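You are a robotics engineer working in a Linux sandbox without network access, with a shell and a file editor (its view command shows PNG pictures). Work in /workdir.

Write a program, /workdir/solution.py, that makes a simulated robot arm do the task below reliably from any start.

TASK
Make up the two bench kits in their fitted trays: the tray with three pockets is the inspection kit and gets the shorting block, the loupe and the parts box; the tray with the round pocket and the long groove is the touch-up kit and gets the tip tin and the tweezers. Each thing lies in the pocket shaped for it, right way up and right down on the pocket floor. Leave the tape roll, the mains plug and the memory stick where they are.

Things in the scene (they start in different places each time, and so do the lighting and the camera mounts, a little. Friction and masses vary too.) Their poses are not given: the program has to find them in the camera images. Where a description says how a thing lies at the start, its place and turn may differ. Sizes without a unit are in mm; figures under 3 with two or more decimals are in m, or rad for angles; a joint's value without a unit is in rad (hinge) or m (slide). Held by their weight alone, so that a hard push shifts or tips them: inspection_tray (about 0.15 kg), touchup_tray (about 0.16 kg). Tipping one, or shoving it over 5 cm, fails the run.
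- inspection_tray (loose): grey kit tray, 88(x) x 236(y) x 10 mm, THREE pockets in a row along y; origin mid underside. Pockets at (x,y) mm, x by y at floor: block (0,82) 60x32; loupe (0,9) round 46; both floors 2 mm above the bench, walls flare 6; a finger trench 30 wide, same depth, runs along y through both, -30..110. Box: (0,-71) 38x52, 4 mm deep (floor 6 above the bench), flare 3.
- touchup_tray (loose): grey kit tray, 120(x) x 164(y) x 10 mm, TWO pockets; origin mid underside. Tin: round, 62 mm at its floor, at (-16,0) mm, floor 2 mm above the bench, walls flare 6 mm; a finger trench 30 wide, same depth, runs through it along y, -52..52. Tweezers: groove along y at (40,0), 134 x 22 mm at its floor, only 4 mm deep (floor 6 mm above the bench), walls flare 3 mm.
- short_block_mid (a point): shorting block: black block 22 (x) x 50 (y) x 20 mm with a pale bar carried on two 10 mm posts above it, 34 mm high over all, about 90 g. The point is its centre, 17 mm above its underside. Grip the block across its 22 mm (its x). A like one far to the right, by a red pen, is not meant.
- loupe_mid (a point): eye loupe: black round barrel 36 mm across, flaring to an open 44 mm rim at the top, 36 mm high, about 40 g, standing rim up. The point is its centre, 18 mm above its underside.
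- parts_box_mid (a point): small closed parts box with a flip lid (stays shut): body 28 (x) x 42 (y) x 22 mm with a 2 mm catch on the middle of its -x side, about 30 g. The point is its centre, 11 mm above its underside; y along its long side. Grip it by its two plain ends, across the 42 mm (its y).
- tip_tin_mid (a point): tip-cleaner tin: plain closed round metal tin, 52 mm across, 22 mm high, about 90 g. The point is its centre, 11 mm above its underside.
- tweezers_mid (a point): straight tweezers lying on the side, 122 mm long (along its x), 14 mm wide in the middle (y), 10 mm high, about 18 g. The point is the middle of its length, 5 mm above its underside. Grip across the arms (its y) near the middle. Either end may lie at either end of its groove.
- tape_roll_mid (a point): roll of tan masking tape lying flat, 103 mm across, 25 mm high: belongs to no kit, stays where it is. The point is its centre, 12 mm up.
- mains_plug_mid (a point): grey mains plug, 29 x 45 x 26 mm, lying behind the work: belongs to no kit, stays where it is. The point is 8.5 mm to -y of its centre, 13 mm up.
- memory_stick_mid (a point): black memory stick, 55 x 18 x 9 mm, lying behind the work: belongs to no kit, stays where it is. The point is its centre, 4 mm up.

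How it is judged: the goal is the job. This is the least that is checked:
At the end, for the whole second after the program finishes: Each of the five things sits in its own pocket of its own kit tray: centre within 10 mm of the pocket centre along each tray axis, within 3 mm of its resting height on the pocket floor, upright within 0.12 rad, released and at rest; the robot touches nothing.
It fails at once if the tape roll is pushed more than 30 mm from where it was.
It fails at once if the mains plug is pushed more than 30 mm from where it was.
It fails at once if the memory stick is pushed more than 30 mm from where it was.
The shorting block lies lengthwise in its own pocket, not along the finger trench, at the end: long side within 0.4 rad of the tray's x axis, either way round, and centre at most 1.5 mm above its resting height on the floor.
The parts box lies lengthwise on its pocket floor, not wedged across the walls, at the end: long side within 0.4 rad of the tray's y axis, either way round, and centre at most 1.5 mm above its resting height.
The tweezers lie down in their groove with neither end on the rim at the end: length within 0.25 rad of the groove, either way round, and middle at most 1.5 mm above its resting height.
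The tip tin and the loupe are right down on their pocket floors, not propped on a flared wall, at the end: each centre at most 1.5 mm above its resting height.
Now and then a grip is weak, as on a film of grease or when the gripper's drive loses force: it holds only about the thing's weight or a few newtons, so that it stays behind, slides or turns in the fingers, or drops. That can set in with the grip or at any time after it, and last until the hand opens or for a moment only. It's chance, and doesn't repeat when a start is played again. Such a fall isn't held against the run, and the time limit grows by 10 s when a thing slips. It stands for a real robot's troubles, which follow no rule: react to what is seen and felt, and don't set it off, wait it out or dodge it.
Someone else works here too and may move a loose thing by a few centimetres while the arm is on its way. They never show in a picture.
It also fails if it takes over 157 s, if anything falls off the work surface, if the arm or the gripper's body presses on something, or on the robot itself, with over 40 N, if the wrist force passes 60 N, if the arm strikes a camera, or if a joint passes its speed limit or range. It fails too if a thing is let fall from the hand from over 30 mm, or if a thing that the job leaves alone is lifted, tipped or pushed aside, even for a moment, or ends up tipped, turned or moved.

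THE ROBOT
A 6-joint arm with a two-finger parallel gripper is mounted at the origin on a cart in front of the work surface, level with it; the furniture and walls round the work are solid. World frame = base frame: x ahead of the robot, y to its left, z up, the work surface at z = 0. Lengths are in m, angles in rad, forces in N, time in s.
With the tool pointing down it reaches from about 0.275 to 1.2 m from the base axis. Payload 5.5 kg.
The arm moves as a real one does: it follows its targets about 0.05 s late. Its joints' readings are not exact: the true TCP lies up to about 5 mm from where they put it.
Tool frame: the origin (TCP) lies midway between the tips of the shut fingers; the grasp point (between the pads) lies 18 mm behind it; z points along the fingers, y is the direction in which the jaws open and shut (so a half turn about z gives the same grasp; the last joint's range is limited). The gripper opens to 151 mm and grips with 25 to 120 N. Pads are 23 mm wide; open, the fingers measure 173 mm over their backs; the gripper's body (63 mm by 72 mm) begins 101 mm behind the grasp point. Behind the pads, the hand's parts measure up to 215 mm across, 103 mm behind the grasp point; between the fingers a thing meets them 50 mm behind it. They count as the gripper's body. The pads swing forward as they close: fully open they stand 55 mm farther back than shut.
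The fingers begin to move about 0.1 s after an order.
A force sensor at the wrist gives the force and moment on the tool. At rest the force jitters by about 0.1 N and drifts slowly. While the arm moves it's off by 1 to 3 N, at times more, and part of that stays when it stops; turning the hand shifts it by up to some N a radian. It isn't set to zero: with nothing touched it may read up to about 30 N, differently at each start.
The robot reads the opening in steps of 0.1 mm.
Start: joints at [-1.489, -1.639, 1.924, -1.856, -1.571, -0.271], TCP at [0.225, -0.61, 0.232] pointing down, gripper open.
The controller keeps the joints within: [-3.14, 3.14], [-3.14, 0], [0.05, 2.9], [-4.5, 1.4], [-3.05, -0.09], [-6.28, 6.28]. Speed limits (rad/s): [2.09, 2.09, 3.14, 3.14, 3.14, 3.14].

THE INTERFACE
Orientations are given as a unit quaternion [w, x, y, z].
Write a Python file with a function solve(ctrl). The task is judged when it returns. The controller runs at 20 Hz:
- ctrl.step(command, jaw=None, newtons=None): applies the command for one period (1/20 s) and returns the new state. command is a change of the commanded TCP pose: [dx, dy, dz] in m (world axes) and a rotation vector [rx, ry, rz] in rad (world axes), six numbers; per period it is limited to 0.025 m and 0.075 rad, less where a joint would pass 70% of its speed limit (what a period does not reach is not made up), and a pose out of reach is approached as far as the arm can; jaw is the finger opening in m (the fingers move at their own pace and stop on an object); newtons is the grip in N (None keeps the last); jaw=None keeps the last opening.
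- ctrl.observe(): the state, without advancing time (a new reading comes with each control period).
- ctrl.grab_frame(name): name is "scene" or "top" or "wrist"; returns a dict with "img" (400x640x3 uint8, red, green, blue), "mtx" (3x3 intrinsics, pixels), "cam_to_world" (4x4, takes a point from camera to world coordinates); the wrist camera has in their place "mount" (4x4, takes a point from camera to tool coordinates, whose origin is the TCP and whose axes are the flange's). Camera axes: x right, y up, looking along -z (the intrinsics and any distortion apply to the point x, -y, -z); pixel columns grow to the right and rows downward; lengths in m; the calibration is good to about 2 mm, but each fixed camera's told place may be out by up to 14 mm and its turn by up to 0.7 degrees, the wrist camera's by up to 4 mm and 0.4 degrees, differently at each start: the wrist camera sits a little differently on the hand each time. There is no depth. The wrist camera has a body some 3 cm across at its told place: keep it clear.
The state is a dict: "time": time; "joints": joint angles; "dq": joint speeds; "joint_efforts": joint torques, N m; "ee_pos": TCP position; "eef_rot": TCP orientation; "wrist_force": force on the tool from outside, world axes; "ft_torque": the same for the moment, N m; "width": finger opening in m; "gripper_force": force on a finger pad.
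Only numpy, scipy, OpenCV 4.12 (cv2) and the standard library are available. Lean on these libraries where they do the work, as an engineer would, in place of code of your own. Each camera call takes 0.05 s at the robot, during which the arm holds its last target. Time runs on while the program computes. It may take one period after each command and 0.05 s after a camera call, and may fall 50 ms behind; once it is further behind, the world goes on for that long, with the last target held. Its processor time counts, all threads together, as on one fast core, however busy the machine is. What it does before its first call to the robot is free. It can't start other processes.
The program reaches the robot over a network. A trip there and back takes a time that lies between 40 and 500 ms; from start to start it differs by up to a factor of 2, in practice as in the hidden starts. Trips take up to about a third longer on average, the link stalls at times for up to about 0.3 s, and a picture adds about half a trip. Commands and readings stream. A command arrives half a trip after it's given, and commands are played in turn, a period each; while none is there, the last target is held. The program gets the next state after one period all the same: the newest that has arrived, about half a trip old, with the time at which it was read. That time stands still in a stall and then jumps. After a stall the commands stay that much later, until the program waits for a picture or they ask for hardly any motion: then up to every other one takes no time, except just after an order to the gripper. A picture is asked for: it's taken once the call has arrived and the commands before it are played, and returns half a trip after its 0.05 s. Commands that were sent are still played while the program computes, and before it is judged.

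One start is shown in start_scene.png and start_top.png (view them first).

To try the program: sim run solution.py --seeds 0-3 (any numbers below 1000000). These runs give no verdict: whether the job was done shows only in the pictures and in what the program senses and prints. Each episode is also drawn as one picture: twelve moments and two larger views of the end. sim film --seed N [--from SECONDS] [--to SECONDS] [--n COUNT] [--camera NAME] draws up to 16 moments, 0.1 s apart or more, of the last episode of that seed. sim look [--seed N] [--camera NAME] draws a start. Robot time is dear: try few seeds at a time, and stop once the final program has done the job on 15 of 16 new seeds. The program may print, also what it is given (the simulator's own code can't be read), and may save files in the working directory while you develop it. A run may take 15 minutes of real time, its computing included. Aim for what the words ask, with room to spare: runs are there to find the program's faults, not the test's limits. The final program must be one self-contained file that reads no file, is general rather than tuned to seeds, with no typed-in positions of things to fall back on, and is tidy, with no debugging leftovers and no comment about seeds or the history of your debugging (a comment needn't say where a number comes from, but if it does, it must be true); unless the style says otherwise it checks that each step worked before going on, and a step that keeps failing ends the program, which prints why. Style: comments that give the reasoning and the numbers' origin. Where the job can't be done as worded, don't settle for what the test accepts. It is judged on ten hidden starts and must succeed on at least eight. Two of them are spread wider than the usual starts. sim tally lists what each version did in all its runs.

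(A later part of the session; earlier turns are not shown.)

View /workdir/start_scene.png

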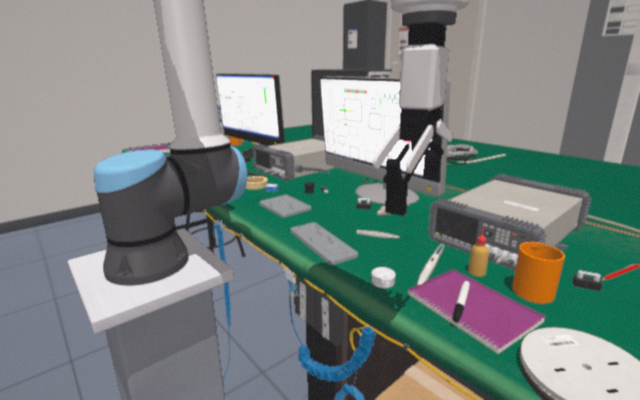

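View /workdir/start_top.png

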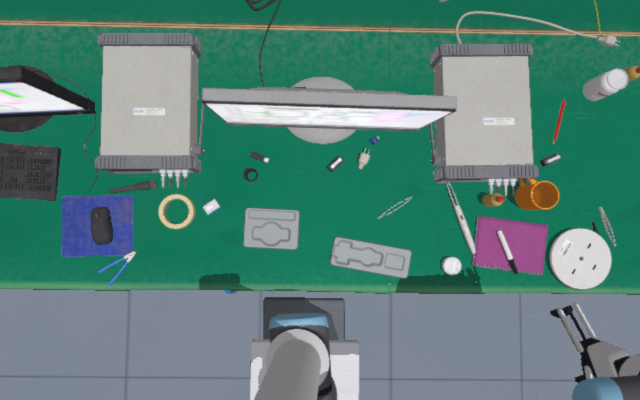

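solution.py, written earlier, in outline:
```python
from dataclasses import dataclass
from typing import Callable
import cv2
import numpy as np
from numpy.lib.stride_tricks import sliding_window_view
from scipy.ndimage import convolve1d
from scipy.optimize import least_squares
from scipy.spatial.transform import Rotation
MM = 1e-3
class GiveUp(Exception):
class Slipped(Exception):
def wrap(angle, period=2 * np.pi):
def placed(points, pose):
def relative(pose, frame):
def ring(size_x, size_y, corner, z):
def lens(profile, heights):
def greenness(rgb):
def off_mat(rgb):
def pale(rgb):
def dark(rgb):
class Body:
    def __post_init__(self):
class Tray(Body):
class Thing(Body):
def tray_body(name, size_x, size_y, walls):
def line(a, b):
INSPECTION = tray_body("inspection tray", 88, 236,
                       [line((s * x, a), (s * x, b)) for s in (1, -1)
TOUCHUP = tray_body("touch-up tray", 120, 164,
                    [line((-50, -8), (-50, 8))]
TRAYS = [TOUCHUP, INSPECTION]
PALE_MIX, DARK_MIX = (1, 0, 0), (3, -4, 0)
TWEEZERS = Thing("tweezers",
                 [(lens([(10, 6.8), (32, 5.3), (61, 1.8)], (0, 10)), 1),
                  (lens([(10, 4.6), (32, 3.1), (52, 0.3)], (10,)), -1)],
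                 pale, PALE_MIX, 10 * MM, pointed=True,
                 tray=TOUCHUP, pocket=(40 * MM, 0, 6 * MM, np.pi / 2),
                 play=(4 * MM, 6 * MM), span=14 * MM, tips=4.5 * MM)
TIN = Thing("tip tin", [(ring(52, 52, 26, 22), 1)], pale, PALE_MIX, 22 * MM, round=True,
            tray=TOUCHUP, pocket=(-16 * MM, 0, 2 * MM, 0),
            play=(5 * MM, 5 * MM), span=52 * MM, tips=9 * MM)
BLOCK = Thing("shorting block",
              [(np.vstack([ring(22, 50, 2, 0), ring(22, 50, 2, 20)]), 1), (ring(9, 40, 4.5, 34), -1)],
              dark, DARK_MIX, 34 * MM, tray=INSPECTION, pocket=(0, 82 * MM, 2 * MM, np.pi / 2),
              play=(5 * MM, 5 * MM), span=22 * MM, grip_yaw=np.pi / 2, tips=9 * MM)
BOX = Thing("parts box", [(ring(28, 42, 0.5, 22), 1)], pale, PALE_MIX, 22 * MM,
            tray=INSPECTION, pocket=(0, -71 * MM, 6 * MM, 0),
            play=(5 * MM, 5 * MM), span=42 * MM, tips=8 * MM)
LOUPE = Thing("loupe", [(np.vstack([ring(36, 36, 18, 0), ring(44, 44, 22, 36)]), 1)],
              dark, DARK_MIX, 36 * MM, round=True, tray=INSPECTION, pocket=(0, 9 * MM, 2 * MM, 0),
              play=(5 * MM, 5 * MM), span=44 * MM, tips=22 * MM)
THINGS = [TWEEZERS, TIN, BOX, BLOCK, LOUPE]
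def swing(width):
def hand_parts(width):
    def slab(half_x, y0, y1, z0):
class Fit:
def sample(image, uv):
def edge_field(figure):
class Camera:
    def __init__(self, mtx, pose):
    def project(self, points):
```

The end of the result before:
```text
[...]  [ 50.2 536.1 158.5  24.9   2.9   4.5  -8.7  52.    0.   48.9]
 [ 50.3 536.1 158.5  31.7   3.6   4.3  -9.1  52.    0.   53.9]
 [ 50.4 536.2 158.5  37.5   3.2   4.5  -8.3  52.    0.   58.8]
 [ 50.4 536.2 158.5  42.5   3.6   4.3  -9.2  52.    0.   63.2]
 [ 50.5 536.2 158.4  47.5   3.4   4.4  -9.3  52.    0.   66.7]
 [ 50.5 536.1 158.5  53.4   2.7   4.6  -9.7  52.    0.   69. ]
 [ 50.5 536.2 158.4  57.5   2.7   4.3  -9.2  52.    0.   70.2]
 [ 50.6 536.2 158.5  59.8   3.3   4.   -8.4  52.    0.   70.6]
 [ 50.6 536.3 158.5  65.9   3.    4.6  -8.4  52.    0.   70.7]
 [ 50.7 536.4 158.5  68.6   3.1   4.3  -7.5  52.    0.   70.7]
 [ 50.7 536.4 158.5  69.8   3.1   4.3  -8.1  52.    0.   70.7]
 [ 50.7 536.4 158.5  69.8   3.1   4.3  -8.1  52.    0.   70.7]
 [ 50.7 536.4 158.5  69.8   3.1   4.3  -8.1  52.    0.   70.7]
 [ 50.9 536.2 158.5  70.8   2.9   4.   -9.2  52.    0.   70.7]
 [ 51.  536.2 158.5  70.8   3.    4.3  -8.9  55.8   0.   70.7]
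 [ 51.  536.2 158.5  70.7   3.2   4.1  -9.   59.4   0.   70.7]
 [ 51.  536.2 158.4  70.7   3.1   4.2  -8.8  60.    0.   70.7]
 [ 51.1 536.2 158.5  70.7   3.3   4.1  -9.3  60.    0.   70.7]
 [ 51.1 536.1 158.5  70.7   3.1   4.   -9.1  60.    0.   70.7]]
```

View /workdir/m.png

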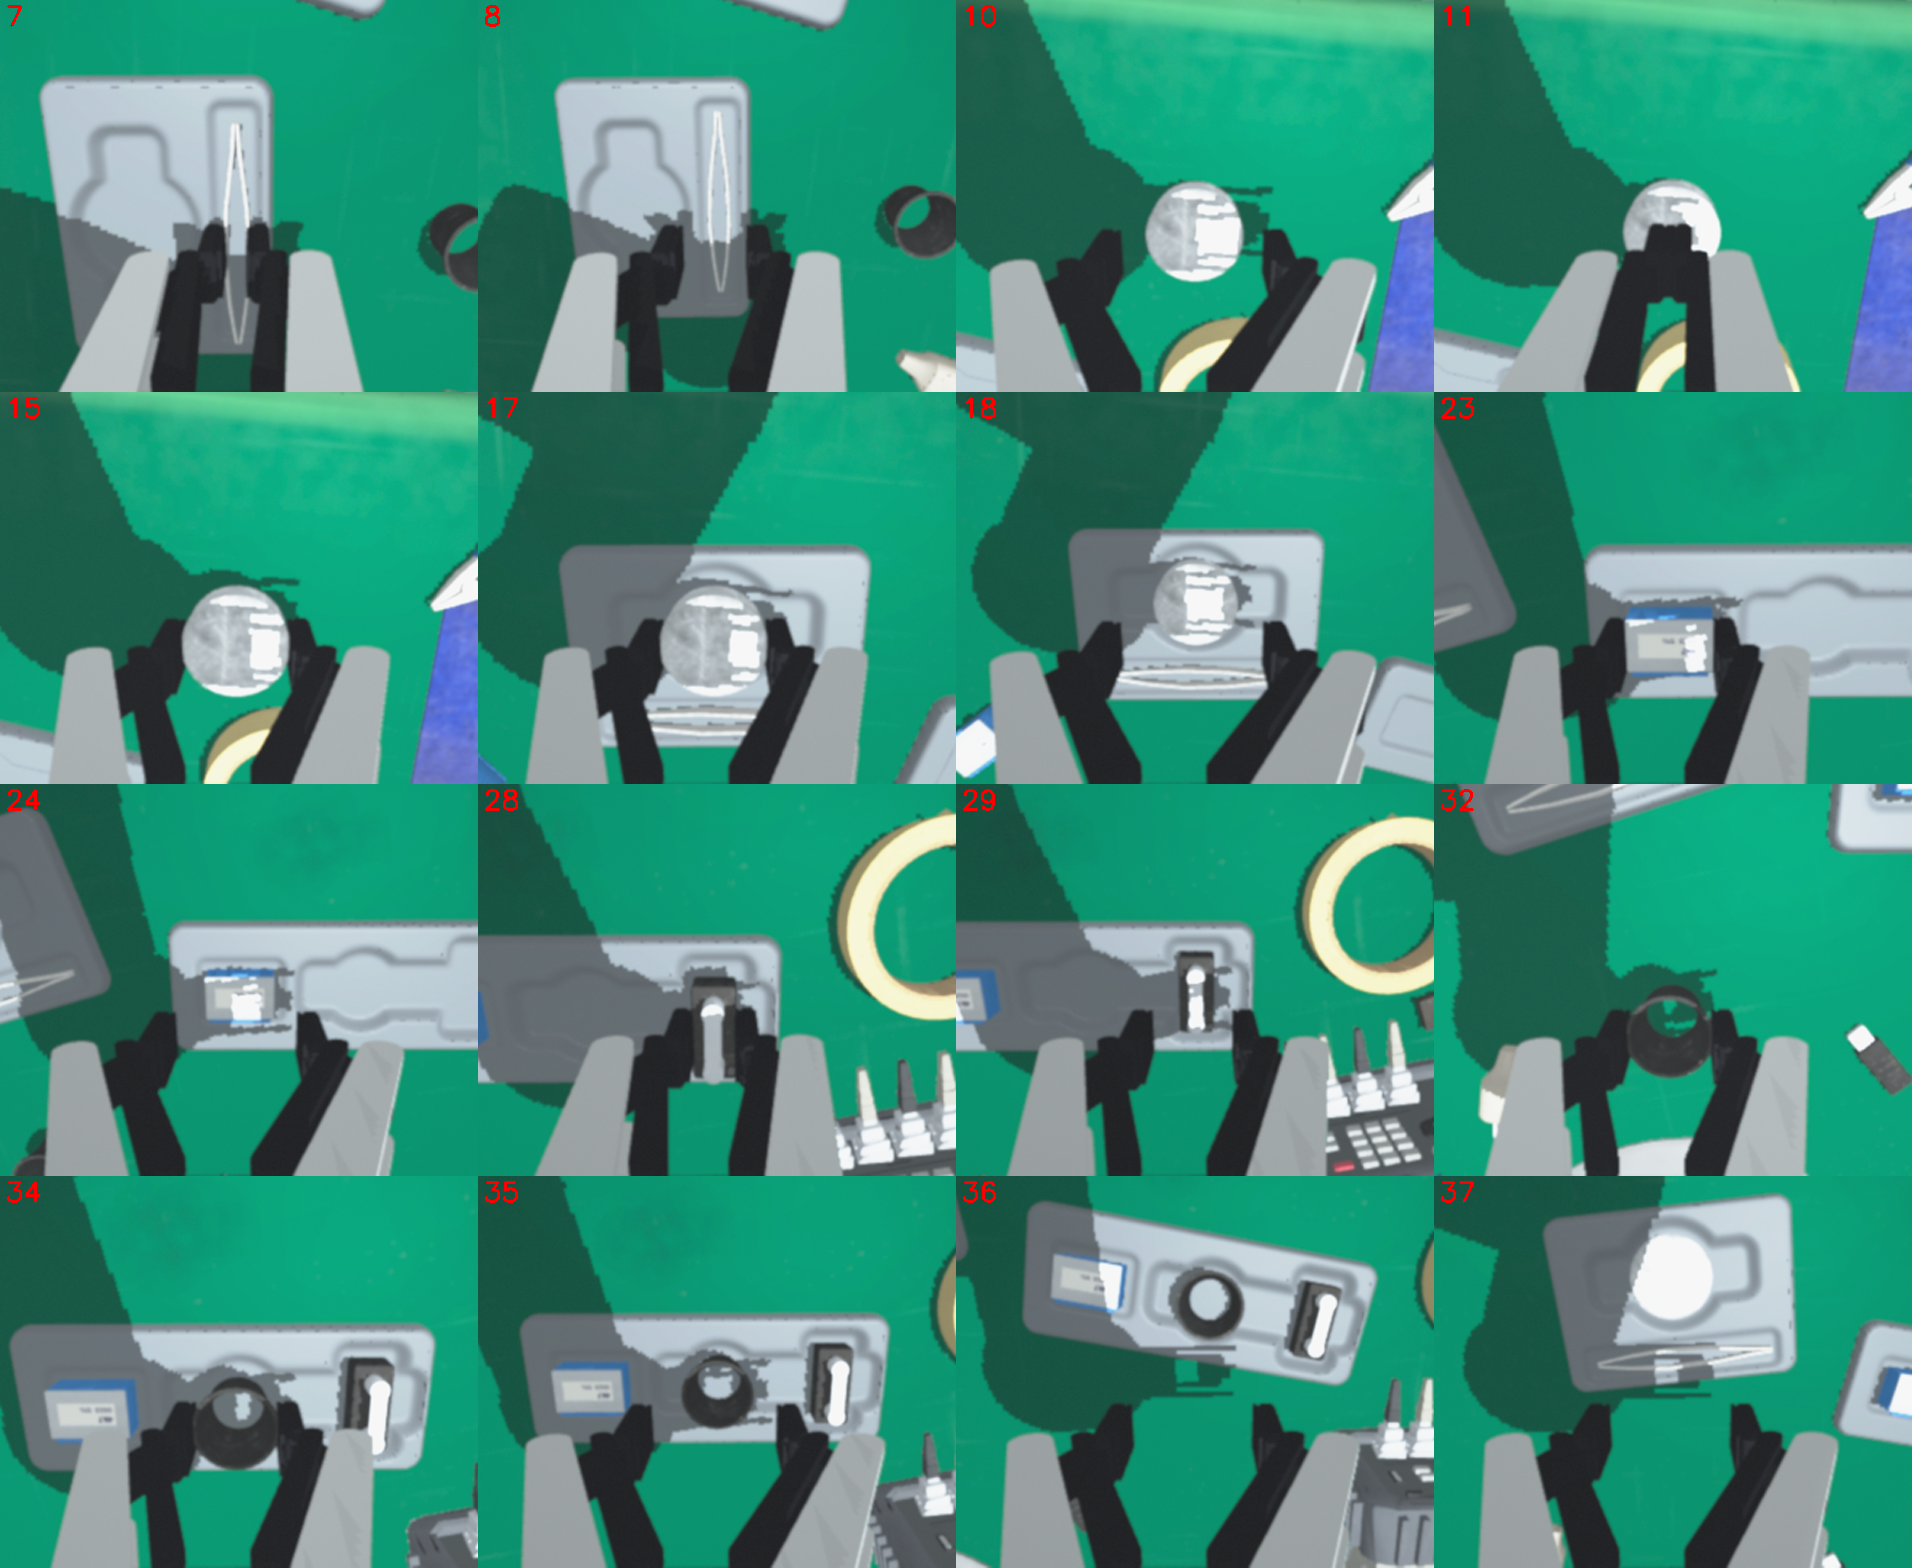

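```bash
cd /workdir; cat > rp.py <<'E'
import pickle,glob,sys
from solution import *
np.set_printoptions(precision=4,suppress=True,linewidth=160)
B={b.name:b for b in TRAYS+THINGS}
def load(d,i):
    if isinstance(d,int): d=sorted(glob.glob('rec/*'))[d]
    fr,s,err,poses=pickle.load(open(f'{d}/{i:03d}.pkl','rb'))
    if 'mount' not in fr: return View(fr,fr['cam_to_world']),s,poses
    T=np.eye(4);T[:3,:3]=Rotation.from_quat(s['eef_rot'],scalar_first=True).as_matrix();T[:3,3]=s['ee_pos']
    m=WristMount();m.error=err;v=View(fr,T@m.pose(fr['mount']))
    for P in hand_parts(s['width']): v.hide(P@T[:3,:3].T+T[:3,3])
    return v,s,poses
def crop(v,b,pose,r=45,size=450):
    c=v.project(pose[:3]+(0,0,b.height/2)).round().astype(int);k=size/(2*r)
    im=cv2.resize(cv2.getRectSubPix(v.rgb.astype('u1'),(2*r,2*r),(c[0]-.5,c[1]-.5)),(size,size),interpolation=cv2.INTER_CUBIC)[...,::-1].copy()
    for q in v.visible_outline(b,pose)[2]: cv2.circle(im,tuple(((q-c+r+.5)*k-.5).round().astype(int)),2,(0,0,255),-1)
    return im
def grid(ims,n=4):
    while len(ims)%n: ims.append(ims[0]*0)
    cv2.imwrite('m.png',np.vstack([np.hstack(ims[i:i+n]) for i in range(0,len(ims),n)]))
E
cat > t4.py <<'E'
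from rp import *
ims=[]
for i,p in [(9,(.4244,.3971,-.0043)),(10,(.4244,.3971,-.0043)),(15,(.4244,.3962,.0257)),(17,(.4532,-.0137,.0118)),(18,(.4542,-.0136,-.0022)),(37,(.4545,-.0135,-.0022))]:
    v,s,P=load(-1,i);f=v.refine(TIN,np.r_[p,0]);print(f);ims.append(crop(v,TIN,f.pose))
for i,p in [(7,(.5095,-.0087,.0198,-4.611)),(37,(.5098,-.0057,.0018,1.66))]:
    v,s,P=load(-1,i);f=v.refine(TWEEZERS,np.r_[p],(6,3,2));print(f);ims.append(crop(v,TWEEZERS,f.pose,90))
grid(ims)
E
python3 t4.py
```

View /workdir/m.png

```text
Fit(pose=array([ 0.4242,  0.3971, -0.0043,  0.    ]), score=np.float64(0.7391114918271814), seen=np.float64(1.0))
Fit(pose=array([ 0.4247,  0.3971, -0.0043, -0.    ]), score=np.float64(0.7616972760520205), seen=np.float64(1.0))
Fit(pose=array([ 0.4245,  0.3963,  0.0257, -0.    ]), score=np.float64(0.6789815025522274), seen=np.float64(0.6704545454545454))
Fit(pose=array([ 0.4532, -0.0137,  0.0118, -0.    ]), score=np.float64(0.44616764038235274), seen=np.float64(0.6818181818181818))
Fit(pose=array([ 0.4542, -0.0136, -0.0022,  0.    ]), score=np.float64(0.6428820248523077), seen=np.float64(1.0))
Fit(pose=array([ 0.4545, -0.0136, -0.0022,  0.    ]), score=np.float64(0.7950407335259958), seen=np.float64(1.0))
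Fit(pose=array([ 0.5095, -0.0103,  0.0198, -4.6117]), score=np.float64(0.7898656388467576), seen=np.float64(0.549407114624506))
Fit(pose=array([ 0.5098, -0.0058,  0.0018,  1.659 ]), score=np.float64(0.6138376217595912), seen=np.float64(1.0))
```

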